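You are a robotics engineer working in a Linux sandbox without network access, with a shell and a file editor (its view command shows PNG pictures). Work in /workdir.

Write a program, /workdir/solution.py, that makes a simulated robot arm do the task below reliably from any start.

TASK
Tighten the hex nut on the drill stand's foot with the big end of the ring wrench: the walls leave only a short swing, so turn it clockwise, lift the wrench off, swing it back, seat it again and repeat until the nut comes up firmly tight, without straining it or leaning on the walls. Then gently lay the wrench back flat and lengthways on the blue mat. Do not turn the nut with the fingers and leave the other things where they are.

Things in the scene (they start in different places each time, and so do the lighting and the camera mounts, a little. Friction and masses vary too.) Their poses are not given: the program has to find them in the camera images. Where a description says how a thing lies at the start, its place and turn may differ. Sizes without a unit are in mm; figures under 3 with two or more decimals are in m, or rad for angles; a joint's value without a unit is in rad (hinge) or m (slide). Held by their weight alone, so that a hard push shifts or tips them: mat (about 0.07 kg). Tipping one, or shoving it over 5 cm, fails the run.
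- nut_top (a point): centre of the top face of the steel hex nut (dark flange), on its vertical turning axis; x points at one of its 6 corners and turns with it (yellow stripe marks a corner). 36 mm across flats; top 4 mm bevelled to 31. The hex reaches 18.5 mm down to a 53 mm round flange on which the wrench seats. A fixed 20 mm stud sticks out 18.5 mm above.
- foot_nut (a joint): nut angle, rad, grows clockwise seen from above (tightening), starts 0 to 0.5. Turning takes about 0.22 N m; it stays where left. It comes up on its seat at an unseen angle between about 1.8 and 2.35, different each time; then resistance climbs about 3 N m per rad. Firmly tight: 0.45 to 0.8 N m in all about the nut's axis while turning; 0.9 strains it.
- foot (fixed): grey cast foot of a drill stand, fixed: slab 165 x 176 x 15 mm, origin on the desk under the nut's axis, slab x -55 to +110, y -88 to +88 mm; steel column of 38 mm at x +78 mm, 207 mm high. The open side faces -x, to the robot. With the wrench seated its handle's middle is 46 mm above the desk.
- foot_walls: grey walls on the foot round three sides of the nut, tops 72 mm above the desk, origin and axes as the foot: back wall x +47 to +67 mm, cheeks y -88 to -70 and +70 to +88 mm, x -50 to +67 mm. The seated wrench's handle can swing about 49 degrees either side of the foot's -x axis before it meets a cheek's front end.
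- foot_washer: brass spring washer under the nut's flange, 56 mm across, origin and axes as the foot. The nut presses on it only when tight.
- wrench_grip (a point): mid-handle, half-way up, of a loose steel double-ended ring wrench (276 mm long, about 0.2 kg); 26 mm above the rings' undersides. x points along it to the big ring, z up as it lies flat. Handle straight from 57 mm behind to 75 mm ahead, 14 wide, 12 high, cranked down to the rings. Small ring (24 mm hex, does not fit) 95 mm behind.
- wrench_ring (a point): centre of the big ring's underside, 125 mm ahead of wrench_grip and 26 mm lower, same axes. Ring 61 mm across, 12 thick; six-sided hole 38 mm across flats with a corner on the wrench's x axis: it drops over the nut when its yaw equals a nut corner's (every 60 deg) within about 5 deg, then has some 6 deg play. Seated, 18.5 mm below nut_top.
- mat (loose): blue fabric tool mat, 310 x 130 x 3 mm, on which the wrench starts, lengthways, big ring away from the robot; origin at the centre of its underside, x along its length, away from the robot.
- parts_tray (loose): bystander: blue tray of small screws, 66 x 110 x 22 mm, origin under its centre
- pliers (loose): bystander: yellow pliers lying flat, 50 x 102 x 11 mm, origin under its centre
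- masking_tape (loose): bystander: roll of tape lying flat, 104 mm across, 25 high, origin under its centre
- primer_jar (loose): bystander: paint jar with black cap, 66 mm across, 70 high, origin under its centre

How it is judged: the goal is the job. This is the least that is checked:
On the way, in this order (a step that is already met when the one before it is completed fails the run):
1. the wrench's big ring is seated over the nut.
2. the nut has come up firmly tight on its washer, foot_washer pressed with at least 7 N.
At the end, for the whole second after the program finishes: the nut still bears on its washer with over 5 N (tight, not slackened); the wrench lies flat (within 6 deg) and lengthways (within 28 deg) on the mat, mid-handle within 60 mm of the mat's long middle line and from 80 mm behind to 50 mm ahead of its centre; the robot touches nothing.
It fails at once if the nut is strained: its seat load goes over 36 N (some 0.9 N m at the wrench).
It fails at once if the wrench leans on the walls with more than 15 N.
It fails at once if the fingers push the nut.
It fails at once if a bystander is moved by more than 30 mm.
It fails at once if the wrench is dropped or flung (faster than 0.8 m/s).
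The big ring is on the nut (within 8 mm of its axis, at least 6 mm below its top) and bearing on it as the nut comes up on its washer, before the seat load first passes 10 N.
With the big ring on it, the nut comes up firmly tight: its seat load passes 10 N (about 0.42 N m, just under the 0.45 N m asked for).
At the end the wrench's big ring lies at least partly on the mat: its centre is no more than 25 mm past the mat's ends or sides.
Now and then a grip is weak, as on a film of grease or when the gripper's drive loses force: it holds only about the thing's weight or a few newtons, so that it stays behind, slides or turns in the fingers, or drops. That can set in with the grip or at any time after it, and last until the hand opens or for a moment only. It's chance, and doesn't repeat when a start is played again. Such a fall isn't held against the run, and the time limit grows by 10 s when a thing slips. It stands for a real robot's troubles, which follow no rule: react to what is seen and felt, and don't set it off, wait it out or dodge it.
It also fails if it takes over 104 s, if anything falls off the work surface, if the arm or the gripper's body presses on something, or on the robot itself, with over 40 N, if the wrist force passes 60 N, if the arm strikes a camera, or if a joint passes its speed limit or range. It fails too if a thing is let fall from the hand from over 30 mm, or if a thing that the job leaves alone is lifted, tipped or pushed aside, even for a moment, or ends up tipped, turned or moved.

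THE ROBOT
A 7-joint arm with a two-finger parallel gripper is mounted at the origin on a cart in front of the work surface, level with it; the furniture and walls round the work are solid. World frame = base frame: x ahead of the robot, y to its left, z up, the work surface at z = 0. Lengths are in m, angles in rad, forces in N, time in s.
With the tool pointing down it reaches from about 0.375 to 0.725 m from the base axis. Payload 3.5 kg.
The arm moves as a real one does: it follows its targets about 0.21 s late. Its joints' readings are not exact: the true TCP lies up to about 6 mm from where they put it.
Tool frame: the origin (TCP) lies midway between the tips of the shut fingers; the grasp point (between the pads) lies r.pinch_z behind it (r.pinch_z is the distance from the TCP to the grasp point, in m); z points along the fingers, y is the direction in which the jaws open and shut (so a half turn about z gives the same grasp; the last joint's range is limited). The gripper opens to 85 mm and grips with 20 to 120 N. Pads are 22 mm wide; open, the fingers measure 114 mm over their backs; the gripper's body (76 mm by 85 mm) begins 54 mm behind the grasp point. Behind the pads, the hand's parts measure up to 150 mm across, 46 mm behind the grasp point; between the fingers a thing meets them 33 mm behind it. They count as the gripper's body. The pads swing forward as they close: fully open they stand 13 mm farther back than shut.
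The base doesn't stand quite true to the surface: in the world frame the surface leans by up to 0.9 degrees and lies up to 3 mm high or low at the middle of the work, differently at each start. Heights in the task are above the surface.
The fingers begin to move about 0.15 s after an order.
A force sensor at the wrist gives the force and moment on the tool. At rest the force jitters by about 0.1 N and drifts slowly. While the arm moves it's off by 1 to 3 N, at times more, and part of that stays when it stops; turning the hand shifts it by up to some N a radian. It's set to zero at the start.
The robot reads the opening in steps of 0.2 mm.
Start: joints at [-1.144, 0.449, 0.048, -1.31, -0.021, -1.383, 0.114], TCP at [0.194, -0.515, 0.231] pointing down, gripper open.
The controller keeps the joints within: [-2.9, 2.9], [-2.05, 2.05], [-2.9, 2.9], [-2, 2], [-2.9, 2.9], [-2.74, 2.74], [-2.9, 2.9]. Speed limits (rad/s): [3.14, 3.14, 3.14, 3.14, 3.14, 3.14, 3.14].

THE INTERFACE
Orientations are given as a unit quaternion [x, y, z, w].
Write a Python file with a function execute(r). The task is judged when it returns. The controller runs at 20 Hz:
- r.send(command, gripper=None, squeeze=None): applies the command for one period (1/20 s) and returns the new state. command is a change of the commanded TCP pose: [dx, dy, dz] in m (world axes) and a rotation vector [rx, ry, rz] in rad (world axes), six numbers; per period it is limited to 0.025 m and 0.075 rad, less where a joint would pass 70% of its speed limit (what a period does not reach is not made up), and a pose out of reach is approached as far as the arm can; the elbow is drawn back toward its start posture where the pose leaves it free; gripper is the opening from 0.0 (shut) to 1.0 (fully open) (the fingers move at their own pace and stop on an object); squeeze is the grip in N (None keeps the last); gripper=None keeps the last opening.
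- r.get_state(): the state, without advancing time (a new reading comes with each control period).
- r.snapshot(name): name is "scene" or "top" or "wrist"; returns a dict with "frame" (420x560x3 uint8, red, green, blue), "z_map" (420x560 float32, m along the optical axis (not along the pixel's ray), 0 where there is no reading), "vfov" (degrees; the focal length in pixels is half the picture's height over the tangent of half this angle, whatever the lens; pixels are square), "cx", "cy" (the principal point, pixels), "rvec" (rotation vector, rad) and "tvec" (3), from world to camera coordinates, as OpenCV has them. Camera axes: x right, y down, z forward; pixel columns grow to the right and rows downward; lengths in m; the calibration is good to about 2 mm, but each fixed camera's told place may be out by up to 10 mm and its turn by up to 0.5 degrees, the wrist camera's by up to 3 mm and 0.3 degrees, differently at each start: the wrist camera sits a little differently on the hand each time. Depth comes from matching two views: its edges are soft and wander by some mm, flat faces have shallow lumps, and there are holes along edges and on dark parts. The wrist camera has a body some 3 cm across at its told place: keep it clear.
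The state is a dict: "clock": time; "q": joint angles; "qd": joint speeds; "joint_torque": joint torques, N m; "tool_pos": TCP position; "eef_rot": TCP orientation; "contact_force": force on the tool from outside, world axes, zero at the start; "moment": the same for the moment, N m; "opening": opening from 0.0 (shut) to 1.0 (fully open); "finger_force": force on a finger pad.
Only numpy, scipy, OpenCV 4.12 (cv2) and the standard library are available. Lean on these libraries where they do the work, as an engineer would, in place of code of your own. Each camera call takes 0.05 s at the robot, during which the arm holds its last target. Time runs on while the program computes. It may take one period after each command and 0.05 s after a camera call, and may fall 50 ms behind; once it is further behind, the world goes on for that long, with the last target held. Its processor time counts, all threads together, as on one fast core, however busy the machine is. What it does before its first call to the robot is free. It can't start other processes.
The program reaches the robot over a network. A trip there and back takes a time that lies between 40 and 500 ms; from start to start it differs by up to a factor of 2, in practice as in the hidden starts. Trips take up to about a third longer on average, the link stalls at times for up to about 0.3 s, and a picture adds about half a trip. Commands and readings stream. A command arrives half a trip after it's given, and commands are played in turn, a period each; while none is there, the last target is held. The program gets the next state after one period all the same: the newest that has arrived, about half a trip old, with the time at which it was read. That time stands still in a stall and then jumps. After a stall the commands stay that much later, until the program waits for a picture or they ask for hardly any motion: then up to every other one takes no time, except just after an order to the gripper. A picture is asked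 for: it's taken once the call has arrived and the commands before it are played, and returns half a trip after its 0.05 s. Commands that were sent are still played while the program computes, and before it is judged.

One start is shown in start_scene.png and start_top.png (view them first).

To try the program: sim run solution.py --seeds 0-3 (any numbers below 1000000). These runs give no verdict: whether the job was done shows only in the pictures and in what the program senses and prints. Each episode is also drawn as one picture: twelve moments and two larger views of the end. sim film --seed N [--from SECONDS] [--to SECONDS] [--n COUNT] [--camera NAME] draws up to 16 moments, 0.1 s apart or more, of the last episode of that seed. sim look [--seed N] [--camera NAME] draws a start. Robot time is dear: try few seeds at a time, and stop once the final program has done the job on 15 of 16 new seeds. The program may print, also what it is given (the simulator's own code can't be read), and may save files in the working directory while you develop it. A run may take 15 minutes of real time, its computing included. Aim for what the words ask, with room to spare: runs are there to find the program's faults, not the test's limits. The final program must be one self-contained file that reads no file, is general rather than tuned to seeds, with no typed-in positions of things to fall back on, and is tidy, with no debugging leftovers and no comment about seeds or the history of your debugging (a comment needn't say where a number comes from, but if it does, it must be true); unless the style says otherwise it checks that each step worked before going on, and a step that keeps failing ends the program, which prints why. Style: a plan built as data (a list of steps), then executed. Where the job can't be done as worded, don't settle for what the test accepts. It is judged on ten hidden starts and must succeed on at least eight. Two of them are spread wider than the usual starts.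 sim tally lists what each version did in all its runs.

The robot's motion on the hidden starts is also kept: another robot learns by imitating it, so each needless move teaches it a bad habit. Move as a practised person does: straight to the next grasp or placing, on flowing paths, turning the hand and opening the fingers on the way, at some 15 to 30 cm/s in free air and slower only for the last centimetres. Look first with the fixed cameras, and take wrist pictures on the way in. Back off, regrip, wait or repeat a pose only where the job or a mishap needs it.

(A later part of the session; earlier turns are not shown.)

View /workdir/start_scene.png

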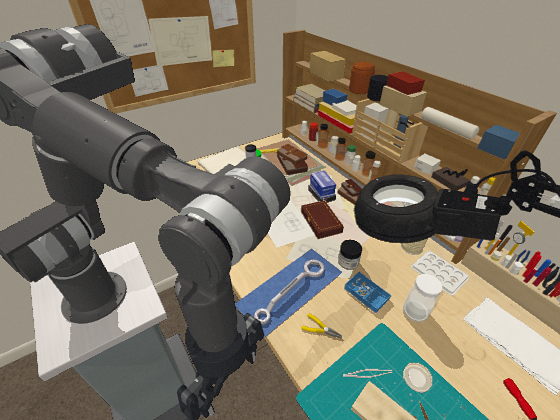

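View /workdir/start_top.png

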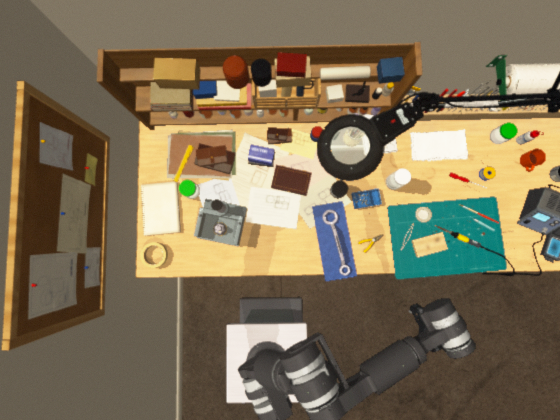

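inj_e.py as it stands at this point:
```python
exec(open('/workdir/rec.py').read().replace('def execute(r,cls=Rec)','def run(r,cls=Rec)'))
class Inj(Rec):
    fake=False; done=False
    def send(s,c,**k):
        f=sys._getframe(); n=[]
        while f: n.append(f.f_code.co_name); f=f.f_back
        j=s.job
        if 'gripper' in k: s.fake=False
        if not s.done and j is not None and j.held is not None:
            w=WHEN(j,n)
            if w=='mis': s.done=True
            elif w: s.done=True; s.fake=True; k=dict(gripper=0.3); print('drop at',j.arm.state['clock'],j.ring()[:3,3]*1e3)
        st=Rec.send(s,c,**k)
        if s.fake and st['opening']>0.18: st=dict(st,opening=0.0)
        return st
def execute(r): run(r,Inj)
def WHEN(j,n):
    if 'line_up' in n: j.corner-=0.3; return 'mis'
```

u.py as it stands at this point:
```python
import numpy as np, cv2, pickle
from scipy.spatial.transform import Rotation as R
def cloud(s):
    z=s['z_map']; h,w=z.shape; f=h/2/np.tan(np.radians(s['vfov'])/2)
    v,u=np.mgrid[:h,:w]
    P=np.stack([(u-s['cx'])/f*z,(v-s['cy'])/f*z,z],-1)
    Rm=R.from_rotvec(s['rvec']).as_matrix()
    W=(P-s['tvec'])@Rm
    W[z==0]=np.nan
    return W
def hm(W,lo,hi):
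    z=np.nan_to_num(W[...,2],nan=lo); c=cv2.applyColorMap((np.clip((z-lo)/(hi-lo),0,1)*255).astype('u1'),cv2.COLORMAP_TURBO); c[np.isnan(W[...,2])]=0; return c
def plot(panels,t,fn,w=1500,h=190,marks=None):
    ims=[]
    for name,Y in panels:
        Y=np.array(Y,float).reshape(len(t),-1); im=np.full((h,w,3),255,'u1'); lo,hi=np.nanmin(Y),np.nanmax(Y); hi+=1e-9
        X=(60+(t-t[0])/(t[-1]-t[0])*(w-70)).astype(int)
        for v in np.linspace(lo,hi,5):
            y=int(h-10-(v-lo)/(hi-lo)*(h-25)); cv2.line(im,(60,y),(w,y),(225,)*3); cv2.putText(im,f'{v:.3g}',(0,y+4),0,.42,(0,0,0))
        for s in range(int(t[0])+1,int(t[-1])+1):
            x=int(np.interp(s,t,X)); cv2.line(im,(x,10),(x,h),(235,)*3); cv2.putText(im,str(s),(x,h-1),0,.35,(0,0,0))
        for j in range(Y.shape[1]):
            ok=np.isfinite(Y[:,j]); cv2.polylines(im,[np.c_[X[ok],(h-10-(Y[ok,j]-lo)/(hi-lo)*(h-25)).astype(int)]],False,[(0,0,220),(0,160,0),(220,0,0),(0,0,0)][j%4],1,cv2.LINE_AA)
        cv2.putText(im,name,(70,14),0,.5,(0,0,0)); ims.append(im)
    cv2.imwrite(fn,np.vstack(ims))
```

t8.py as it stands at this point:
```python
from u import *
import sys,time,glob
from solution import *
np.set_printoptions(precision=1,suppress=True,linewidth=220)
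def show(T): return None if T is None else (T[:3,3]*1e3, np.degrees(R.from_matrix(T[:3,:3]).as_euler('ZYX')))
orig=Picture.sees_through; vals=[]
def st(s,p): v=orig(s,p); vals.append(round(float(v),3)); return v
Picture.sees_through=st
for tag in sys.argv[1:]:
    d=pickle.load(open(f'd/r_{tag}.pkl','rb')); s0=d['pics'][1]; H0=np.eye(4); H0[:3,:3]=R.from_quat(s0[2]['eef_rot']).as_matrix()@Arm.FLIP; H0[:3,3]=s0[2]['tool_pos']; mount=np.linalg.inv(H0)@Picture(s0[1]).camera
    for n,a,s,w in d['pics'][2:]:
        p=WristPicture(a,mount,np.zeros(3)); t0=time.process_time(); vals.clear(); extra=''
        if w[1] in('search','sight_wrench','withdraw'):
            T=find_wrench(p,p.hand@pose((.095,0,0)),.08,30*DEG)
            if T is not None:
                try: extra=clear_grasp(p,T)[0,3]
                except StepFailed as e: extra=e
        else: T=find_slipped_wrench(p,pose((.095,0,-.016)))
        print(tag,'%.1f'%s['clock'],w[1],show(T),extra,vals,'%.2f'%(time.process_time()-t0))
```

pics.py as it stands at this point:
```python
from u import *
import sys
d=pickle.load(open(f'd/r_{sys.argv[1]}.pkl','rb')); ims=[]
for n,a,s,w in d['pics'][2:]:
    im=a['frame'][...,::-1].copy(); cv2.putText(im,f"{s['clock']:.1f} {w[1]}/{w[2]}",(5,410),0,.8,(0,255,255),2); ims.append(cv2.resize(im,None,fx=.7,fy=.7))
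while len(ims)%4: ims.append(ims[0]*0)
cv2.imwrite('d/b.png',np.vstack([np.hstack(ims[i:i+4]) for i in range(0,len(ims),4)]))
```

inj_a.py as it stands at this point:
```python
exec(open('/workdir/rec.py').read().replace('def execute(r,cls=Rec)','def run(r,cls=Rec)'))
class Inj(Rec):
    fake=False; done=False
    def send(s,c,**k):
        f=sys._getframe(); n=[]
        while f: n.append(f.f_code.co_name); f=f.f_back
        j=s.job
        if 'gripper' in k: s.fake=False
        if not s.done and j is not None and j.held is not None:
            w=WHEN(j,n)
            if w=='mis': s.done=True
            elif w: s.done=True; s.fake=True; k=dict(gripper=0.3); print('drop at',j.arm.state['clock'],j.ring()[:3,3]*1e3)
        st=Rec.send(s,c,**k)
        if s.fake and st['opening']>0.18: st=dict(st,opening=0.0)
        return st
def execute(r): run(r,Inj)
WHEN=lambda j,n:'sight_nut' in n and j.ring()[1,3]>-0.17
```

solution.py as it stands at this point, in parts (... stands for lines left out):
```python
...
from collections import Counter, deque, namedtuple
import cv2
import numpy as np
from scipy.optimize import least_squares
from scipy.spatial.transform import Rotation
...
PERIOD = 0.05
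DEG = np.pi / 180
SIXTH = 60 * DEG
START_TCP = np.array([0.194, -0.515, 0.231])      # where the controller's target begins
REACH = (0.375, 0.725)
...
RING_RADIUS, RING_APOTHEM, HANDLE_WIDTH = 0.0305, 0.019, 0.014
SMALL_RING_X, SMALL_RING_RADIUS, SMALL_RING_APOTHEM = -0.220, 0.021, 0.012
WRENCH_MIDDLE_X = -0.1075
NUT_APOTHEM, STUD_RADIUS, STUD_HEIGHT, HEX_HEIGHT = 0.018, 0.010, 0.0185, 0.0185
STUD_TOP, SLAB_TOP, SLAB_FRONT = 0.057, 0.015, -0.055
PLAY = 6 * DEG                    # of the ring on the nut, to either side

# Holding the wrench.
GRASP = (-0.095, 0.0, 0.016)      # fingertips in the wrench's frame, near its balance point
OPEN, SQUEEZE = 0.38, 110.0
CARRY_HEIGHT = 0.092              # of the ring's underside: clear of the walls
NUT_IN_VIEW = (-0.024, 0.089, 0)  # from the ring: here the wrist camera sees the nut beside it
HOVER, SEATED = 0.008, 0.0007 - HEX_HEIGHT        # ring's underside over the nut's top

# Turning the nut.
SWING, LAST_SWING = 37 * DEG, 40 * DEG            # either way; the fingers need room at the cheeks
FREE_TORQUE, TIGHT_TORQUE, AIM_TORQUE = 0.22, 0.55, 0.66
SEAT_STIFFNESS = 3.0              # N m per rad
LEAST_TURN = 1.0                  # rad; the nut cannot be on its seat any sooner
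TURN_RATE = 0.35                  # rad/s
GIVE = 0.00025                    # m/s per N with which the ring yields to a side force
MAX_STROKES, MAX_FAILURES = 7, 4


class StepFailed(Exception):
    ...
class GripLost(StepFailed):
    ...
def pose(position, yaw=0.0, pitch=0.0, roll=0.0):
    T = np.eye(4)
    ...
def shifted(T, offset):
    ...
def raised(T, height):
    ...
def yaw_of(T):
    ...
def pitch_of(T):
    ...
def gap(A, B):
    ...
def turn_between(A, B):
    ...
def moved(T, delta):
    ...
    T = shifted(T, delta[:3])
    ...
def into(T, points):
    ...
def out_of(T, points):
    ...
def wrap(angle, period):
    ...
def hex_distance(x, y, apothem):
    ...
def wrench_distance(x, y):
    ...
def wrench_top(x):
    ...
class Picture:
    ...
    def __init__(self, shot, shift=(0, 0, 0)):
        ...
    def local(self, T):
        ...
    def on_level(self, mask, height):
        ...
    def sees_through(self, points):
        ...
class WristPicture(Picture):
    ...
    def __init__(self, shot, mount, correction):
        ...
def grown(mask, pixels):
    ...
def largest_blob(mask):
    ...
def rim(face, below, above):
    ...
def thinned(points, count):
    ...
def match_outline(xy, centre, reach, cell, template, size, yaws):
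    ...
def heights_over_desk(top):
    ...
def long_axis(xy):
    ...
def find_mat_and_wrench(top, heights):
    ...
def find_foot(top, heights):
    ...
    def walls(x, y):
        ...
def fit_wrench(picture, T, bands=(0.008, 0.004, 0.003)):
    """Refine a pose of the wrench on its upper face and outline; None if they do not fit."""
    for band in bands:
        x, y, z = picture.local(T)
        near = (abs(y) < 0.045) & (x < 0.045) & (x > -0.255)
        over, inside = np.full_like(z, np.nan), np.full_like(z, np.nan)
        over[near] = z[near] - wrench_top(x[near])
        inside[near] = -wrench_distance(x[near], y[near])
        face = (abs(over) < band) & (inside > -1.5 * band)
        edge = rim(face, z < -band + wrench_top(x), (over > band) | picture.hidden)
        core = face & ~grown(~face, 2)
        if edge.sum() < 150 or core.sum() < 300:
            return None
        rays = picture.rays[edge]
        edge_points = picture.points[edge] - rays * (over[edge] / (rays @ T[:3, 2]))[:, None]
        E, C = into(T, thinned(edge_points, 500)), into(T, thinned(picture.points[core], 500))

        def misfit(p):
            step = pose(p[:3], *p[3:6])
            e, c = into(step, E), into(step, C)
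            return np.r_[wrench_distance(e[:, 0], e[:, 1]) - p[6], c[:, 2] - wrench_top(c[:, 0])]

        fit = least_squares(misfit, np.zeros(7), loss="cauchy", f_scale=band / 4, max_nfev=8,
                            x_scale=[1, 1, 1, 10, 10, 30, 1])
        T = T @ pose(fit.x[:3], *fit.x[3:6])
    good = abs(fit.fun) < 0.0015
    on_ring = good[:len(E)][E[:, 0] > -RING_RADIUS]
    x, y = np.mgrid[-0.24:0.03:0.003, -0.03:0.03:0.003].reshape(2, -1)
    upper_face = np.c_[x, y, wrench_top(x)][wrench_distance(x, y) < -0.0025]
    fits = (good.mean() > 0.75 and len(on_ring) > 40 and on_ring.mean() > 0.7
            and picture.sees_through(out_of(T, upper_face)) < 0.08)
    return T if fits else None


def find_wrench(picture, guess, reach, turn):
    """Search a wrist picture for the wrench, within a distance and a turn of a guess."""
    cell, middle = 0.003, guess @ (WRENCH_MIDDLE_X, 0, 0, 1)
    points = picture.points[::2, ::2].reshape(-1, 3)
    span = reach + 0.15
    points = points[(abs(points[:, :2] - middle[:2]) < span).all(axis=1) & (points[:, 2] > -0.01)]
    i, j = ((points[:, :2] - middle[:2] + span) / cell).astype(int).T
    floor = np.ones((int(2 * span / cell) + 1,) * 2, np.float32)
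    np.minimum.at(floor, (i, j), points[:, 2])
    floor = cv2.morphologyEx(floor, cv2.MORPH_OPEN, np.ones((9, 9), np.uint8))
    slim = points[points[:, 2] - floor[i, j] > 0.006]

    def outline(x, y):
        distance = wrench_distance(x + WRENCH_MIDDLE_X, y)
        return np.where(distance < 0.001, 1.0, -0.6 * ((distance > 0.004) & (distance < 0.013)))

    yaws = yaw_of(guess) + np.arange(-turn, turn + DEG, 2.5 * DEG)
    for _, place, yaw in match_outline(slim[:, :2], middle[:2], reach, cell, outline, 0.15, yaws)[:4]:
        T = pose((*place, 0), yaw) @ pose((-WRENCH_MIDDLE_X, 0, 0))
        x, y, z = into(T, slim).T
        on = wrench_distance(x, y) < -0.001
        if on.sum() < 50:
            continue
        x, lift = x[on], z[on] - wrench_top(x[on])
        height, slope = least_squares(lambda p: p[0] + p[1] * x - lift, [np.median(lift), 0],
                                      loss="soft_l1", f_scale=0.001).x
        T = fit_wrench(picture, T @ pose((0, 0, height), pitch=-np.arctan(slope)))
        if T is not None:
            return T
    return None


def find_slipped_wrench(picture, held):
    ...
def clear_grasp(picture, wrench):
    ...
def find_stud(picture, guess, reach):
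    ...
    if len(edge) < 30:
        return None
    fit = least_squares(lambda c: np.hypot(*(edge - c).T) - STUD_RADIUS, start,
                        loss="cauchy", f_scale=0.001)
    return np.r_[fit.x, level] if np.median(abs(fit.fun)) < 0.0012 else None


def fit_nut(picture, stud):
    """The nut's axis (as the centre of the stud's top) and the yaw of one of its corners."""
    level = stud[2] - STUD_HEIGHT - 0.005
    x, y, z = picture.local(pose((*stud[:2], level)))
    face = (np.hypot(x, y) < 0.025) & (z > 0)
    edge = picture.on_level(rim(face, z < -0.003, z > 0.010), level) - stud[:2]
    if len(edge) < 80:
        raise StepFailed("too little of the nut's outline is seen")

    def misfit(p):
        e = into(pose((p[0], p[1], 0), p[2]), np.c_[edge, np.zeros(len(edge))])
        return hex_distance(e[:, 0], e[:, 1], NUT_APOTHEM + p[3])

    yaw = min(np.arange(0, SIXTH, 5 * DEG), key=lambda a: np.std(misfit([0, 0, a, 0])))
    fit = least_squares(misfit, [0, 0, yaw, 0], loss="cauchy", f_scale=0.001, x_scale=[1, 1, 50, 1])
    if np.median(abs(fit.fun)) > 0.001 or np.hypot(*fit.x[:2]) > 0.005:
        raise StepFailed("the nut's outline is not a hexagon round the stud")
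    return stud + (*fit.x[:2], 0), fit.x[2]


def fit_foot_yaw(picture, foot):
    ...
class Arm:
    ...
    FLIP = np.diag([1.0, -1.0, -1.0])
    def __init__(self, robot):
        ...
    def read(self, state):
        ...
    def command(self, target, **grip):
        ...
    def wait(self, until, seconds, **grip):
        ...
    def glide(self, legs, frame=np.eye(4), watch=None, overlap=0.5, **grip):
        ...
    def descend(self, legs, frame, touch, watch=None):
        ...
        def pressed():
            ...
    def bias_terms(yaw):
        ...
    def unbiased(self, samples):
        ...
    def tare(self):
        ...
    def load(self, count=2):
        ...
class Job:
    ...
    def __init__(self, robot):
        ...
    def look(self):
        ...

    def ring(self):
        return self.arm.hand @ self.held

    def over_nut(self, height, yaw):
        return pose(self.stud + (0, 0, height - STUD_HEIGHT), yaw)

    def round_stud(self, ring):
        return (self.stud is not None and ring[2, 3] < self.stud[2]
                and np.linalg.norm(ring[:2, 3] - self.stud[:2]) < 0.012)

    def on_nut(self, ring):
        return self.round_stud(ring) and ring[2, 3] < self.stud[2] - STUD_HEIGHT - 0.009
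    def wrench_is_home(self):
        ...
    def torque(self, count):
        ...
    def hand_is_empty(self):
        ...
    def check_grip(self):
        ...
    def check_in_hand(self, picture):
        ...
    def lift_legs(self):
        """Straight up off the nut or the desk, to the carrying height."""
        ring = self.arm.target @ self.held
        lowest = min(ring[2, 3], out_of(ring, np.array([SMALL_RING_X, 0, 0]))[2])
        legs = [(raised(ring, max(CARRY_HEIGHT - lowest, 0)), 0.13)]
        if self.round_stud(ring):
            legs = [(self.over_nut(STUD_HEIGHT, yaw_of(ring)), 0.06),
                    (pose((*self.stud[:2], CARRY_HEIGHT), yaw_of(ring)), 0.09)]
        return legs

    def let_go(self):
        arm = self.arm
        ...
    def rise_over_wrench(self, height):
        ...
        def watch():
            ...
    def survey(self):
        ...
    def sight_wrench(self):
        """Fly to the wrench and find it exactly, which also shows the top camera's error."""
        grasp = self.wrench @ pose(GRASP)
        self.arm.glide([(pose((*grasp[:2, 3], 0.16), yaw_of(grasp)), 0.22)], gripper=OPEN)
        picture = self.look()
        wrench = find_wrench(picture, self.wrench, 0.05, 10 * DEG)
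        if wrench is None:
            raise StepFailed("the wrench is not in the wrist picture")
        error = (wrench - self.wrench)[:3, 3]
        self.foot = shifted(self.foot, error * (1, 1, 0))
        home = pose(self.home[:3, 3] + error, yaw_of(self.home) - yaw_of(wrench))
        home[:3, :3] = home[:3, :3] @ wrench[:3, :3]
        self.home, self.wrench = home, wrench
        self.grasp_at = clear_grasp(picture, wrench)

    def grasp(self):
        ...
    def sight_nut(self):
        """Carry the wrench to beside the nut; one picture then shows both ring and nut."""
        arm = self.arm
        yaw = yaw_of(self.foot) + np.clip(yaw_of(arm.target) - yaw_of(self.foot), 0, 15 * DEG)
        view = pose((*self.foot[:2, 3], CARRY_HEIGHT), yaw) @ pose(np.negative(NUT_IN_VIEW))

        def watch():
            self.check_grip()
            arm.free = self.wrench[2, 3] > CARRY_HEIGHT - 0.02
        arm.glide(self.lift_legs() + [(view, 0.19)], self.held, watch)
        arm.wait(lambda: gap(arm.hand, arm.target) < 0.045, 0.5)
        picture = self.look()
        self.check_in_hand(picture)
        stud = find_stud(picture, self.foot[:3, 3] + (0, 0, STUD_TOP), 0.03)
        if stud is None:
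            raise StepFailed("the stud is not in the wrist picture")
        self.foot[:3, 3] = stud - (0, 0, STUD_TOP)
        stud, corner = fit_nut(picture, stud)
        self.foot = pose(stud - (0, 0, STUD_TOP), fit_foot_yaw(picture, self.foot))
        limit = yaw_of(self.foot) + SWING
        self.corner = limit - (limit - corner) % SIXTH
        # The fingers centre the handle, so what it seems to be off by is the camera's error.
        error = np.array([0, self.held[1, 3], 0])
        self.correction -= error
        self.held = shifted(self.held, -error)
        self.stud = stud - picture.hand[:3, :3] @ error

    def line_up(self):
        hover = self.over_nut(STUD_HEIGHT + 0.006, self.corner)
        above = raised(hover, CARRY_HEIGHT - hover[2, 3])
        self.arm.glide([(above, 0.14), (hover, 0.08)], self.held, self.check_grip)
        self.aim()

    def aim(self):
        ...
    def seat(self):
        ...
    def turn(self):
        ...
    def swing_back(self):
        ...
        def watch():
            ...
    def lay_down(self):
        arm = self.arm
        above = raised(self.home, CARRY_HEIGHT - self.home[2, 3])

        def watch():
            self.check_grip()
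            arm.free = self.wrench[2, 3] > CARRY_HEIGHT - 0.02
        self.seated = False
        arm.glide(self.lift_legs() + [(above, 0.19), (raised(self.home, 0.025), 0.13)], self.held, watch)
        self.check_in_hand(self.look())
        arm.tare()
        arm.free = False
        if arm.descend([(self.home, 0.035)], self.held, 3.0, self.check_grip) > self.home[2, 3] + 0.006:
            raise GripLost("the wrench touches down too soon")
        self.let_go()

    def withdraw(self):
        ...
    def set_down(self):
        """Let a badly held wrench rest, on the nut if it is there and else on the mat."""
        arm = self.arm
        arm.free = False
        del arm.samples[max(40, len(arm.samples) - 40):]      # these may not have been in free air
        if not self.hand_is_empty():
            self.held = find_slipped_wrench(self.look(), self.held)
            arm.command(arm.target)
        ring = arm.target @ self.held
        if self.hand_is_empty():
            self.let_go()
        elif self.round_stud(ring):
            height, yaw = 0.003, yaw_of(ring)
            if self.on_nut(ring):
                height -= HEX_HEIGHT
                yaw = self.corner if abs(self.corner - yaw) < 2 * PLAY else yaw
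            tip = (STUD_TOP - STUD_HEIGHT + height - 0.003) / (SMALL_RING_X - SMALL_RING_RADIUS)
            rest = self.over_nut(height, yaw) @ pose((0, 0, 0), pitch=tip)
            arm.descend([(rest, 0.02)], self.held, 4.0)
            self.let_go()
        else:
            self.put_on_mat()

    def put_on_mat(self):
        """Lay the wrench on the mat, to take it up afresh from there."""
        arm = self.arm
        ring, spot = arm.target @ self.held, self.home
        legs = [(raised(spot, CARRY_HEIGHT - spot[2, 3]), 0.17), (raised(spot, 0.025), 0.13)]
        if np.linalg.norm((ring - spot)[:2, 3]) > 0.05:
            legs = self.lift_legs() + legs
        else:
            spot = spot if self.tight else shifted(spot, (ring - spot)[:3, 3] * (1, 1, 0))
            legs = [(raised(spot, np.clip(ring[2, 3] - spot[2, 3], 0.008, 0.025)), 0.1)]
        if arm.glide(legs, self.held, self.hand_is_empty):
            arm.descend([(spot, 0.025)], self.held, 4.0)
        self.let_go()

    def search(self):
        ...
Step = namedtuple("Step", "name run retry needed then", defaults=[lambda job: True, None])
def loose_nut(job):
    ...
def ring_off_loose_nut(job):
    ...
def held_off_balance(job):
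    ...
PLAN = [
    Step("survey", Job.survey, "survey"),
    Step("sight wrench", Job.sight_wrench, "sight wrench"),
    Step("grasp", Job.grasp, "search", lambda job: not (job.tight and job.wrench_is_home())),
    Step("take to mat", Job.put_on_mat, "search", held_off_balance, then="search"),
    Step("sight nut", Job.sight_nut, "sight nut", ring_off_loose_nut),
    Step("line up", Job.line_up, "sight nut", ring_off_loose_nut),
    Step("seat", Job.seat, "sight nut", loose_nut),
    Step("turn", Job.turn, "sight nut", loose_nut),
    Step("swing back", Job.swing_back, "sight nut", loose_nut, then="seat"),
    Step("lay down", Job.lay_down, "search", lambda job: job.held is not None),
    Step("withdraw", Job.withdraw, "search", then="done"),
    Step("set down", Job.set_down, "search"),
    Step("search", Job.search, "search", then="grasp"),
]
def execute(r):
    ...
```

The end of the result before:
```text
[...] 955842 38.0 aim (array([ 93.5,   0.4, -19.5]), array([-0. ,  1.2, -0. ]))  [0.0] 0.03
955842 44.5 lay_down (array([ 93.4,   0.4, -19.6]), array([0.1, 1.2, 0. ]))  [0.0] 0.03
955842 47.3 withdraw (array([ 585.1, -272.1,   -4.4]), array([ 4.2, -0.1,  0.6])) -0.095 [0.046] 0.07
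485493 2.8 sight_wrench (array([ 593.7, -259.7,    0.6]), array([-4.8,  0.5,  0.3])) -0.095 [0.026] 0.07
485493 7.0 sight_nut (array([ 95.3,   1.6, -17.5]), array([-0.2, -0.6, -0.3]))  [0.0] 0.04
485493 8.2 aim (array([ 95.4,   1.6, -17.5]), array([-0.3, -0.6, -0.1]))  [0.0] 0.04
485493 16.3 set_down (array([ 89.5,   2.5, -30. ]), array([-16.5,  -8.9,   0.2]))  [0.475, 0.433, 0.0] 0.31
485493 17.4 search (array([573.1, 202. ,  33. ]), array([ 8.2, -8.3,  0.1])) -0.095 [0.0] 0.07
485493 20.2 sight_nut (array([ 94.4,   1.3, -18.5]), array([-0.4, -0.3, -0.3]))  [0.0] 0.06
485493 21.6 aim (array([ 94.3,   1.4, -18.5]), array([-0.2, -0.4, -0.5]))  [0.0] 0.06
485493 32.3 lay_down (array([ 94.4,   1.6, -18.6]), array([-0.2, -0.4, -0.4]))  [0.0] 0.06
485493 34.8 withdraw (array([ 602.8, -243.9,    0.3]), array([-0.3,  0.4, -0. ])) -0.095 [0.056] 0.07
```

```bash
cd /workdir; sed -i 's/upper_face)) < 0.08/upper_face)) < 0.2/; s/^LEAST_TURN = 1.0                  # rad; the nut cannot be on its seat any sooner/LEAST_TURN = 0.6                  # rad; resistance met sooner than this is not the seat/' solution.py
mk(){ (cat inj_base.py; echo "$2") > inj_$1.py; }
mk f "WHEN=lambda j,n:'lay_down' in n and j.ring()[1,3]<j.stud[1]-0.06"
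mk g "WHEN=lambda j,n:'sight_nut' in n"
sim run inj_a.py --seeds 6; sim run inj_e.py --seeds 10;  sim run inj_f.py --seeds 11; sim run inj_g.py --seeds 12
```

```text
seed 6: ran (31.42 s, 0.41 s of it while the program computed)
  peaks (forces smoothed over 0.04 s; joint_speed as a share of its limit): {'wrist_N': 19.71, 'joint_speed': 0.43}
  printed:
    drop at 5.175 [ 582.15 -166.93   90.93]
    5.5 s, sight nut: the fingers have lost their hold on the wrench
    Done: the nut is tight after 2 strokes and the wrench is back on the mat.
    rec 726285
seed 6 drawn, picture: /workdir/pics/film_16_6.png
1 run
seed 10: ran (47.44 s, 0.69 s of it while the program computed)
  peaks (forces smoothed over 0.04 s; joint_speed as a share of its limit): {'wrist_N': 29.8, 'joint_speed': 0.44}
  printed:
    9.6 s, seat: the ring does not go down over the nut
    10.7 s, sight nut: the wrench has moved in the fingers
    17.6 s, sight nut: the fingers have lost their hold on the wrench
    Done: the nut is tight after 2 strokes and the wrench is back on the mat.
    rec 950629
seed 10 drawn, picture: /workdir/pics/film_17_10.png
1 run
seed 11: ran (10.47 s, 0.29 s of it while the program computed)
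  peaks (forces smoothed over 0.04 s; joint_speed as a share of its limit): {'wrist_N': 10.25, 'joint_speed': 0.19}
  printed:
    6.1 s, sight nut: the stud is not in the wrist picture
    7.1 s, sight nut: the stud is not in the wrist picture
    8.0 s, sight nut: the stud is not in the wrist picture
    8.8 s, sight nut: the stud is not in the wrist picture
    Giving up: 'sight nut' keeps failing.
    rec 454926
seed 11 drawn, picture: /workdir/pics/film_18_11.png
1 run
seed 12: ran (30.44 s, 0.52 s of it while the program computed)
  peaks (forces smoothed over 0.04 s; joint_speed as a share of its limit): {'wrist_N': 15.09, 'joint_speed': 0.42}
  printed:
    drop at 4.0417 [ 586.38 -268.56    5.05]
    4.5 s, sight nut: the fingers have lost their hold on the wrench
    Done: the nut is tight after 2 strokes and the wrench is back on the mat.
    rec 573505
seed 12 drawn, picture: /workdir/pics/film_19_12.png
1 run
```

```bash
cd /workdir; cat > t9.py <<'E'
from u import *
import sys,glob
from solution import *
np.set_printoptions(precision=1,suppress=True,linewidth=220)
d=pickle.load(open(f'd/r_{sys.argv[1]}.pkl','rb')); top=Picture(d['pics'][0][1]); h=heights_over_desk(top); print(find_foot(top,h)[:3,3]*1e3,[T[:3,3]*1e3 for T in find_mat_and_wrench(top,h)])
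a=d['pics'][3][1]; W=cloud(a); t=d['pics'][0][1]
cv2.imwrite('d/a.png',np.vstack([np.hstack([a['frame'][...,::-1],hm(W,-.01,.1)]),np.hstack([t['frame'][...,::-1],hm(np.dstack([h,h,h]),-.01,.1)])]))
E
python3 t9.py 454926; python3 t8.py 454926; python3 pics.py 726285
```

View /workdir/d/a.png

```text
[565. 125.   0.] [array([ 461.4, -276.4,    3. ]), array([ 566.7, -277.1,    3. ])]
454926 2.3 sight_wrench (array([ 576.9, -273.8,   -4.2]), array([-0. , -0.1, -0. ])) -0.095 [0.008] 0.08
454926 6.5 sight_nut (array([ 95.1,  -0.1, -16.3]), array([-0. , -0.6, -0.1]))  [0.0] 0.03
454926 7.4 sight_nut (array([ 94.9,  -0.2, -16.4]), array([-0.5, -0.5, -0.1]))  [0.0] 0.04
454926 8.2 sight_nut (array([ 95. ,  -0.2, -16.4]), array([-0.3, -0.5, -0.1]))  [0.0] 0.04
454926 9.1 sight_nut (array([ 95. ,  -0.2, -16.4]), array([-0.4, -0.5, -0.1]))  [0.0] 0.06
```

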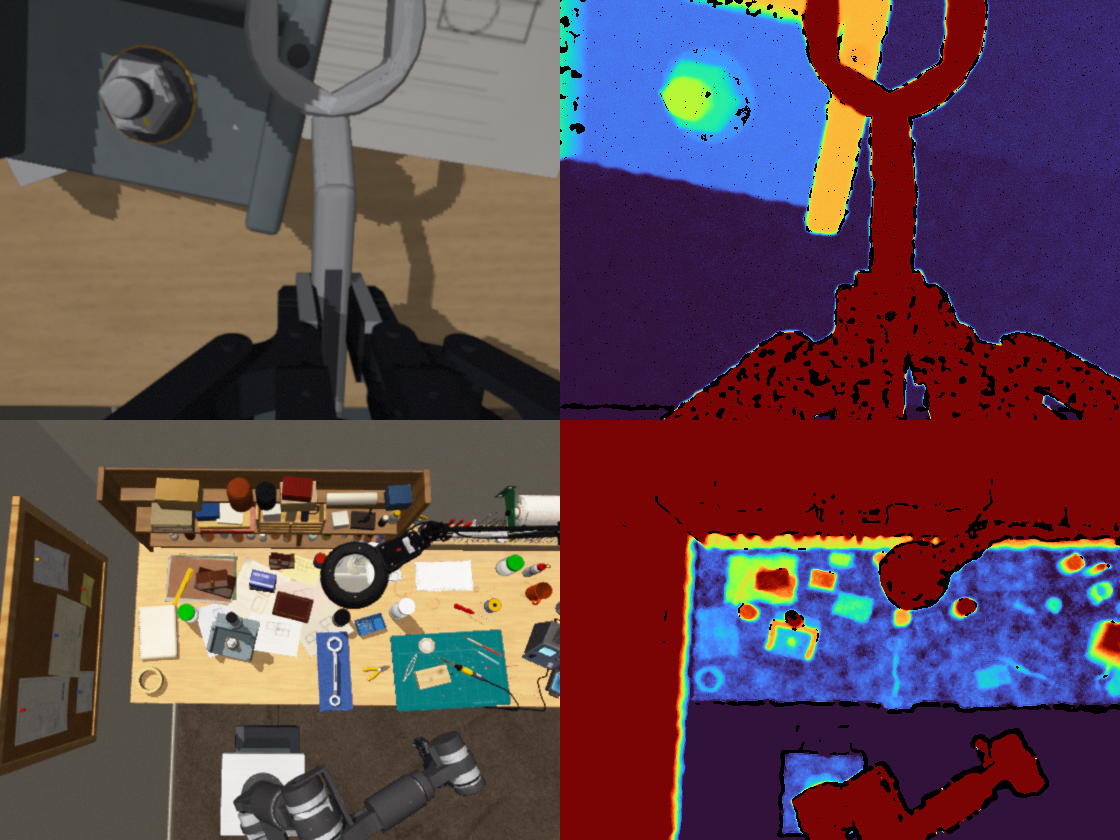

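```bash
cd /workdir; python3 - <<'E'
s=open('solution.py').read()
def rp(a,b,n=1):
    global s
    assert s.count(a)==n,(a,s.count(a))
    s=s.replace(a,b)
rp('''def fit_nut(picture, stud):''','''def slab_height(picture, foot):
    """Height of the slab round the nut."""
    x, y, z = picture.local(foot)
    around = (np.hypot(x, y) < 0.055) & (abs(z - SLAB_TOP) < 0.02)
    if around.sum() < 1000:
        raise StepFailed("the foot is not in the wrist picture")
    return foot[2, 3] + np.percentile(z[around], 30)


def fit_nut(picture, stud):''')
rp('''        stud = find_stud(picture, self.foot[:3''','''        self.foot[2, 3] = slab_height(picture, self.foot) - SLAB_TOP
        stud = find_stud(picture, self.foot[:3''')
rp("shifted(self.foot, error * (1, 1, 0))","shifted(self.foot, error)")
rp('''    def round_stud(self, ring):''','''    def aloft(self, T):
        """The pose T moved up or down to the carrying height."""
        return raised(T, self.foot[2, 3] + CARRY_HEIGHT - T[2, 3])

    def watch_carry(self):
        self.check_grip()
        self.arm.free = self.wrench[2, 3] > self.foot[2, 3] + CARRY_HEIGHT - 0.02

    def round_stud(self, ring):''')
rp('''        lowest = min(ring[2, 3], out_of(ring, np.array([SMALL_RING_X, 0, 0]))[2])
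        legs = [(raised(ring, max(CARRY_HEIGHT - lowest, 0)), 0.13)]
        if self.round_stud(ring):
            legs = [(self.over_nut(STUD_HEIGHT, yaw_of(ring)), 0.06),
                    (pose((*self.stud[:2], CARRY_HEIGHT), yaw_of(ring)), 0.09)]
        return legs
''','''        if self.round_stud(ring):
            clear = self.over_nut(STUD_HEIGHT, yaw_of(ring))
            return [(clear, 0.06), (self.aloft(clear), 0.09)]
        lowest = min(ring[2, 3], out_of(ring, np.array([SMALL_RING_X, 0, 0]))[2])
        rise = self.foot[2, 3] + CARRY_HEIGHT - lowest
        return [(raised(ring, rise), 0.13)] if rise > 0.005 else []
''')
rp('''        view = pose((*self.foot[:2, 3], CARRY_HEIGHT), yaw) @ pose(np.negative(NUT_IN_VIEW))

        def watch():
            self.check_grip()
            arm.free = self.wrench[2, 3] > CARRY_HEIGHT - 0.02
        arm.glide(self.lift_legs() + [(view, 0.19)], self.held, watch)
''','''        view = self.aloft(pose(self.foot[:3, 3], yaw) @ pose(np.negative(NUT_IN_VIEW)))
        arm.glide(self.lift_legs() + [(view, 0.19)], self.held, self.watch_carry)
''')
rp('''        above = raised(hover, CARRY_HEIGHT - hover[2, 3])
        self.arm.glide([(above, 0.14)''','''        self.arm.glide([(self.aloft(hover), 0.14)''')
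rp('''        above = raised(self.home, CARRY_HEIGHT - self.home[2, 3])

        def watch():
            self.check_grip()
            arm.free = self.wrench[2, 3] > CARRY_HEIGHT - 0.02
        self.seated = False
        arm.glide(self.lift_legs() + [(above, 0.19), (raised(self.home, 0.025), 0.13)], self.held, watch)
''','''        legs = [(self.aloft(self.home), 0.19), (raised(self.home, 0.025), 0.13)]
        arm.glide(self.lift_legs() + legs, self.held, self.watch_carry)
''')
rp("(raised(spot, CARRY_HEIGHT - spot[2, 3]), 0.17)","(self.aloft(spot), 0.17)")
rp("(points[:, 2] > -0.01)","(points[:, 2] > -0.03)")
rp("# of the ring's underside: clear of the walls","# of the ring's underside over the desk: clear of the walls")
open('solution.py','w').write(s)
E
cat > t10.py <<'E'
from u import *
import sys,glob,solution as S
from solution import *
np.set_printoptions(precision=2,suppress=True,linewidth=220)
ls=S.least_squares; last=[]
def spy(*a,**k): f=ls(*a,**k); last.append(f); return f
S.least_squares=spy
for f in sorted(glob.glob('d/r_*.pkl')):
    d=pickle.load(open(f,'rb')); s0=d['pics'][1]; H0=np.eye(4); H0[:3,:3]=R.from_quat(s0[2]['eef_rot']).as_matrix()@Arm.FLIP; H0[:3,3]=s0[2]['tool_pos']; mount=np.linalg.inv(H0)@Picture(s0[1]).camera
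    top=Picture(d['pics'][0][1]); h=heights_over_desk(top); mo=S.match_outline; sc=[]
    S.match_outline=lambda *a:(sc.append(mo(*a)),sc[-1])[1]; foot=find_foot(top,h); S.match_outline=mo; mat,w=find_mat_and_wrench(top,h)
    p=WristPicture(d['pics'][2][1],mount,np.zeros(3)); W=find_wrench(p,w,.05,10*DEG); fw=last[-1]; err=(W-w)[:3,3]; foot=shifted(foot,err)
    o=f'{f[4:10]} footscore {sc[0][0][0]:.2f} werr {err*1e3} {(yaw_of(W)-yaw_of(w))/DEG:.1f} good {np.mean(abs(fw.fun)<.0015):.2f}'
    for n,a,s,w_ in d['pics'][3:]:
        if w_[1]=='sight_nut':
            p=WristPicture(a,mount,np.zeros(3)); foot[2,3]=slab_height(p,foot)-.015; st=find_stud(p,foot[:3,3]+(0,0,.057),.03); m1=np.median(abs(last[-1].fun))*1e3
            s2,c=fit_nut(p,st); m2=np.median(abs(last[-1].fun))*1e3; fy=fit_foot_yaw(p,pose(s2-(0,0,.057),yaw_of(foot)))
            print(o,f'| off {(s2-foot[:3,3]-(0,0,.057))*1e3} stud {m1:.2f} hex {m2:.2f} n{len(last[-1].fun)} d{np.hypot(*last[-1].x[:2])*1e3:.1f} foot {fy/DEG:.1f} ({yaw_of(foot)/DEG:.0f}) corner {((c-fy)%SIXTH)/DEG:.1f}')
E
python3 t10.py
```

```text
454926 footscore 0.72 werr [10.18  3.2  -7.23] 0.1 good 0.91 | off [-1.99  2.92  0.27] stud 0.49 hex 0.30 n202 d1.2 foot -11.8 (-12) corner 32.8
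454926 footscore 0.72 werr [10.18  3.2  -7.23] 0.1 good 0.91 | off [-2.05  2.67  0.25] stud 0.50 hex 0.27 n197 d1.4 foot -11.6 (-12) corner 34.2
454926 footscore 0.72 werr [10.18  3.2  -7.23] 0.1 good 0.91 | off [-2.15  2.73  0.38] stud 0.48 hex 0.27 n194 d1.4 foot -11.9 (-12) corner 35.9
454926 footscore 0.72 werr [10.18  3.2  -7.23] 0.1 good 0.91 | off [-1.89  2.67  0.37] stud 0.61 hex 0.30 n198 d1.2 foot -11.4 (-12) corner 35.6
485493 footscore 0.72 werr [ 2.7   9.07 -2.34] -0.4 good 0.91 | off [-5.37 -0.75  0.05] stud 0.36 hex 0.30 n219 d1.8 foot 7.2 (9) corner 12.7
485493 footscore 0.72 werr [ 2.7   9.07 -2.34] -0.4 good 0.91 | off [-5.61 -1.04  0.08] stud 0.51 hex 0.26 n215 d1.8 foot 7.5 (9) corner 30.8
550502 footscore 0.75 werr [-7.07  5.51 -3.25] 0.1 good 0.93 | off [-2.11  0.36  0.12] stud 0.40 hex 0.26 n220 d2.1 foot -6.2 (-6) corner 28.0
573505 footscore 0.69 werr [ 1.06 -3.67  2.05] 0.3 good 0.88 | off [-3.27  2.53 -0.26] stud 0.35 hex 0.30 n198 d1.8 foot 1.6 (6) corner 20.1
580513 footscore 0.73 werr [13.14  0.31 -3.49] 0.5 good 0.93 | off [-11.29  -2.15   0.44] stud 0.36 hex 0.31 n208 d2.0 foot -2.4 (-3) corner 9.7
703019 footscore 0.70 werr [-0.34 14.47 -5.12] 0.0 good 0.92 | off [-1.55  1.4   0.01] stud 0.41 hex 0.26 n204 d1.6 foot 2.0 (3) corner 36.5
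711340 footscore 0.71 werr [-5.92  4.4  -0.23] 0.6 good 0.88 | off [-2.48  1.99  0.06] stud 0.31 hex 0.29 n218 d2.5 foot -11.6 (-15) corner 13.9
726285 footscore 0.69 werr [-3.26  8.98  1.9 ] 0.0 good 0.90 | off [-1.26  2.46  0.19] stud 0.40 hex 0.24 n215 d1.5 foot -1.5 (-3) corner 19.4
737936 footscore 0.74 werr [ 3.69 -7.95 -2.76] 0.1 good 0.90 | off [-1.37  1.29  0.11] stud 0.37 hex 0.40 n211 d2.3 foot -5.3 (-3) corner 16.1
755368 footscore 0.75 werr [-12.73   1.41  -1.52] 0.6 good 0.93 | off [ 0.65 -1.65  0.06] stud 0.38 hex 0.28 n207 d1.4 foot 12.1 (12) corner 19.6
941991 footscore 0.79 werr [ 2.12  2.16 -7.57] 0.4 good 0.91 | off [-4.7   1.31  0.2 ] stud 0.40 hex 0.19 n210 d2.2 foot -4.1 (-6) corner 12.8
950629 footscore 0.79 werr [-2.64 -0.22 -4.67] 0.2 good 0.91 | off [-2.84  2.31  0.39] stud 0.47 hex 0.31 n214 d1.8 foot -8.3 (-9) corner 22.6
950629 footscore 0.79 werr [-2.64 -0.22 -4.67] 0.2 good 0.91 | off [-2.44  2.68  0.23] stud 0.41 hex 0.29 n216 d1.6 foot -8.2 (-9) corner 23.4
950629 footscore 0.79 werr [-2.64 -0.22 -4.67] 0.2 good 0.91 | off [-2.77  2.61  0.32] stud 0.44 hex 0.30 n215 d2.3 foot -8.4 (-9) corner 19.6
955842 footscore 0.72 werr [-10.35   0.7   -7.22] -0.0 good 0.91 | off [-3.6   1.85  0.24] stud 0.57 hex 0.28 n210 d2.1 foot -9.8 (-9) corner 17.6
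955842 footscore 0.72 werr [-10.35   0.7   -7.22] -0.0 good 0.91 | off [-3.9   0.97  0.1 ] stud 0.58 hex 0.22 n243 d1.0 foot -10.0 (-9) corner 30.9
955842 footscore 0.72 werr [-10.35   0.7   -7.22] -0.0 good 0.91 | off [-4.09  1.13  0.06] stud 0.61 hex 0.21 n247 d1.5 foot -9.9 (-9) corner 31.6
```

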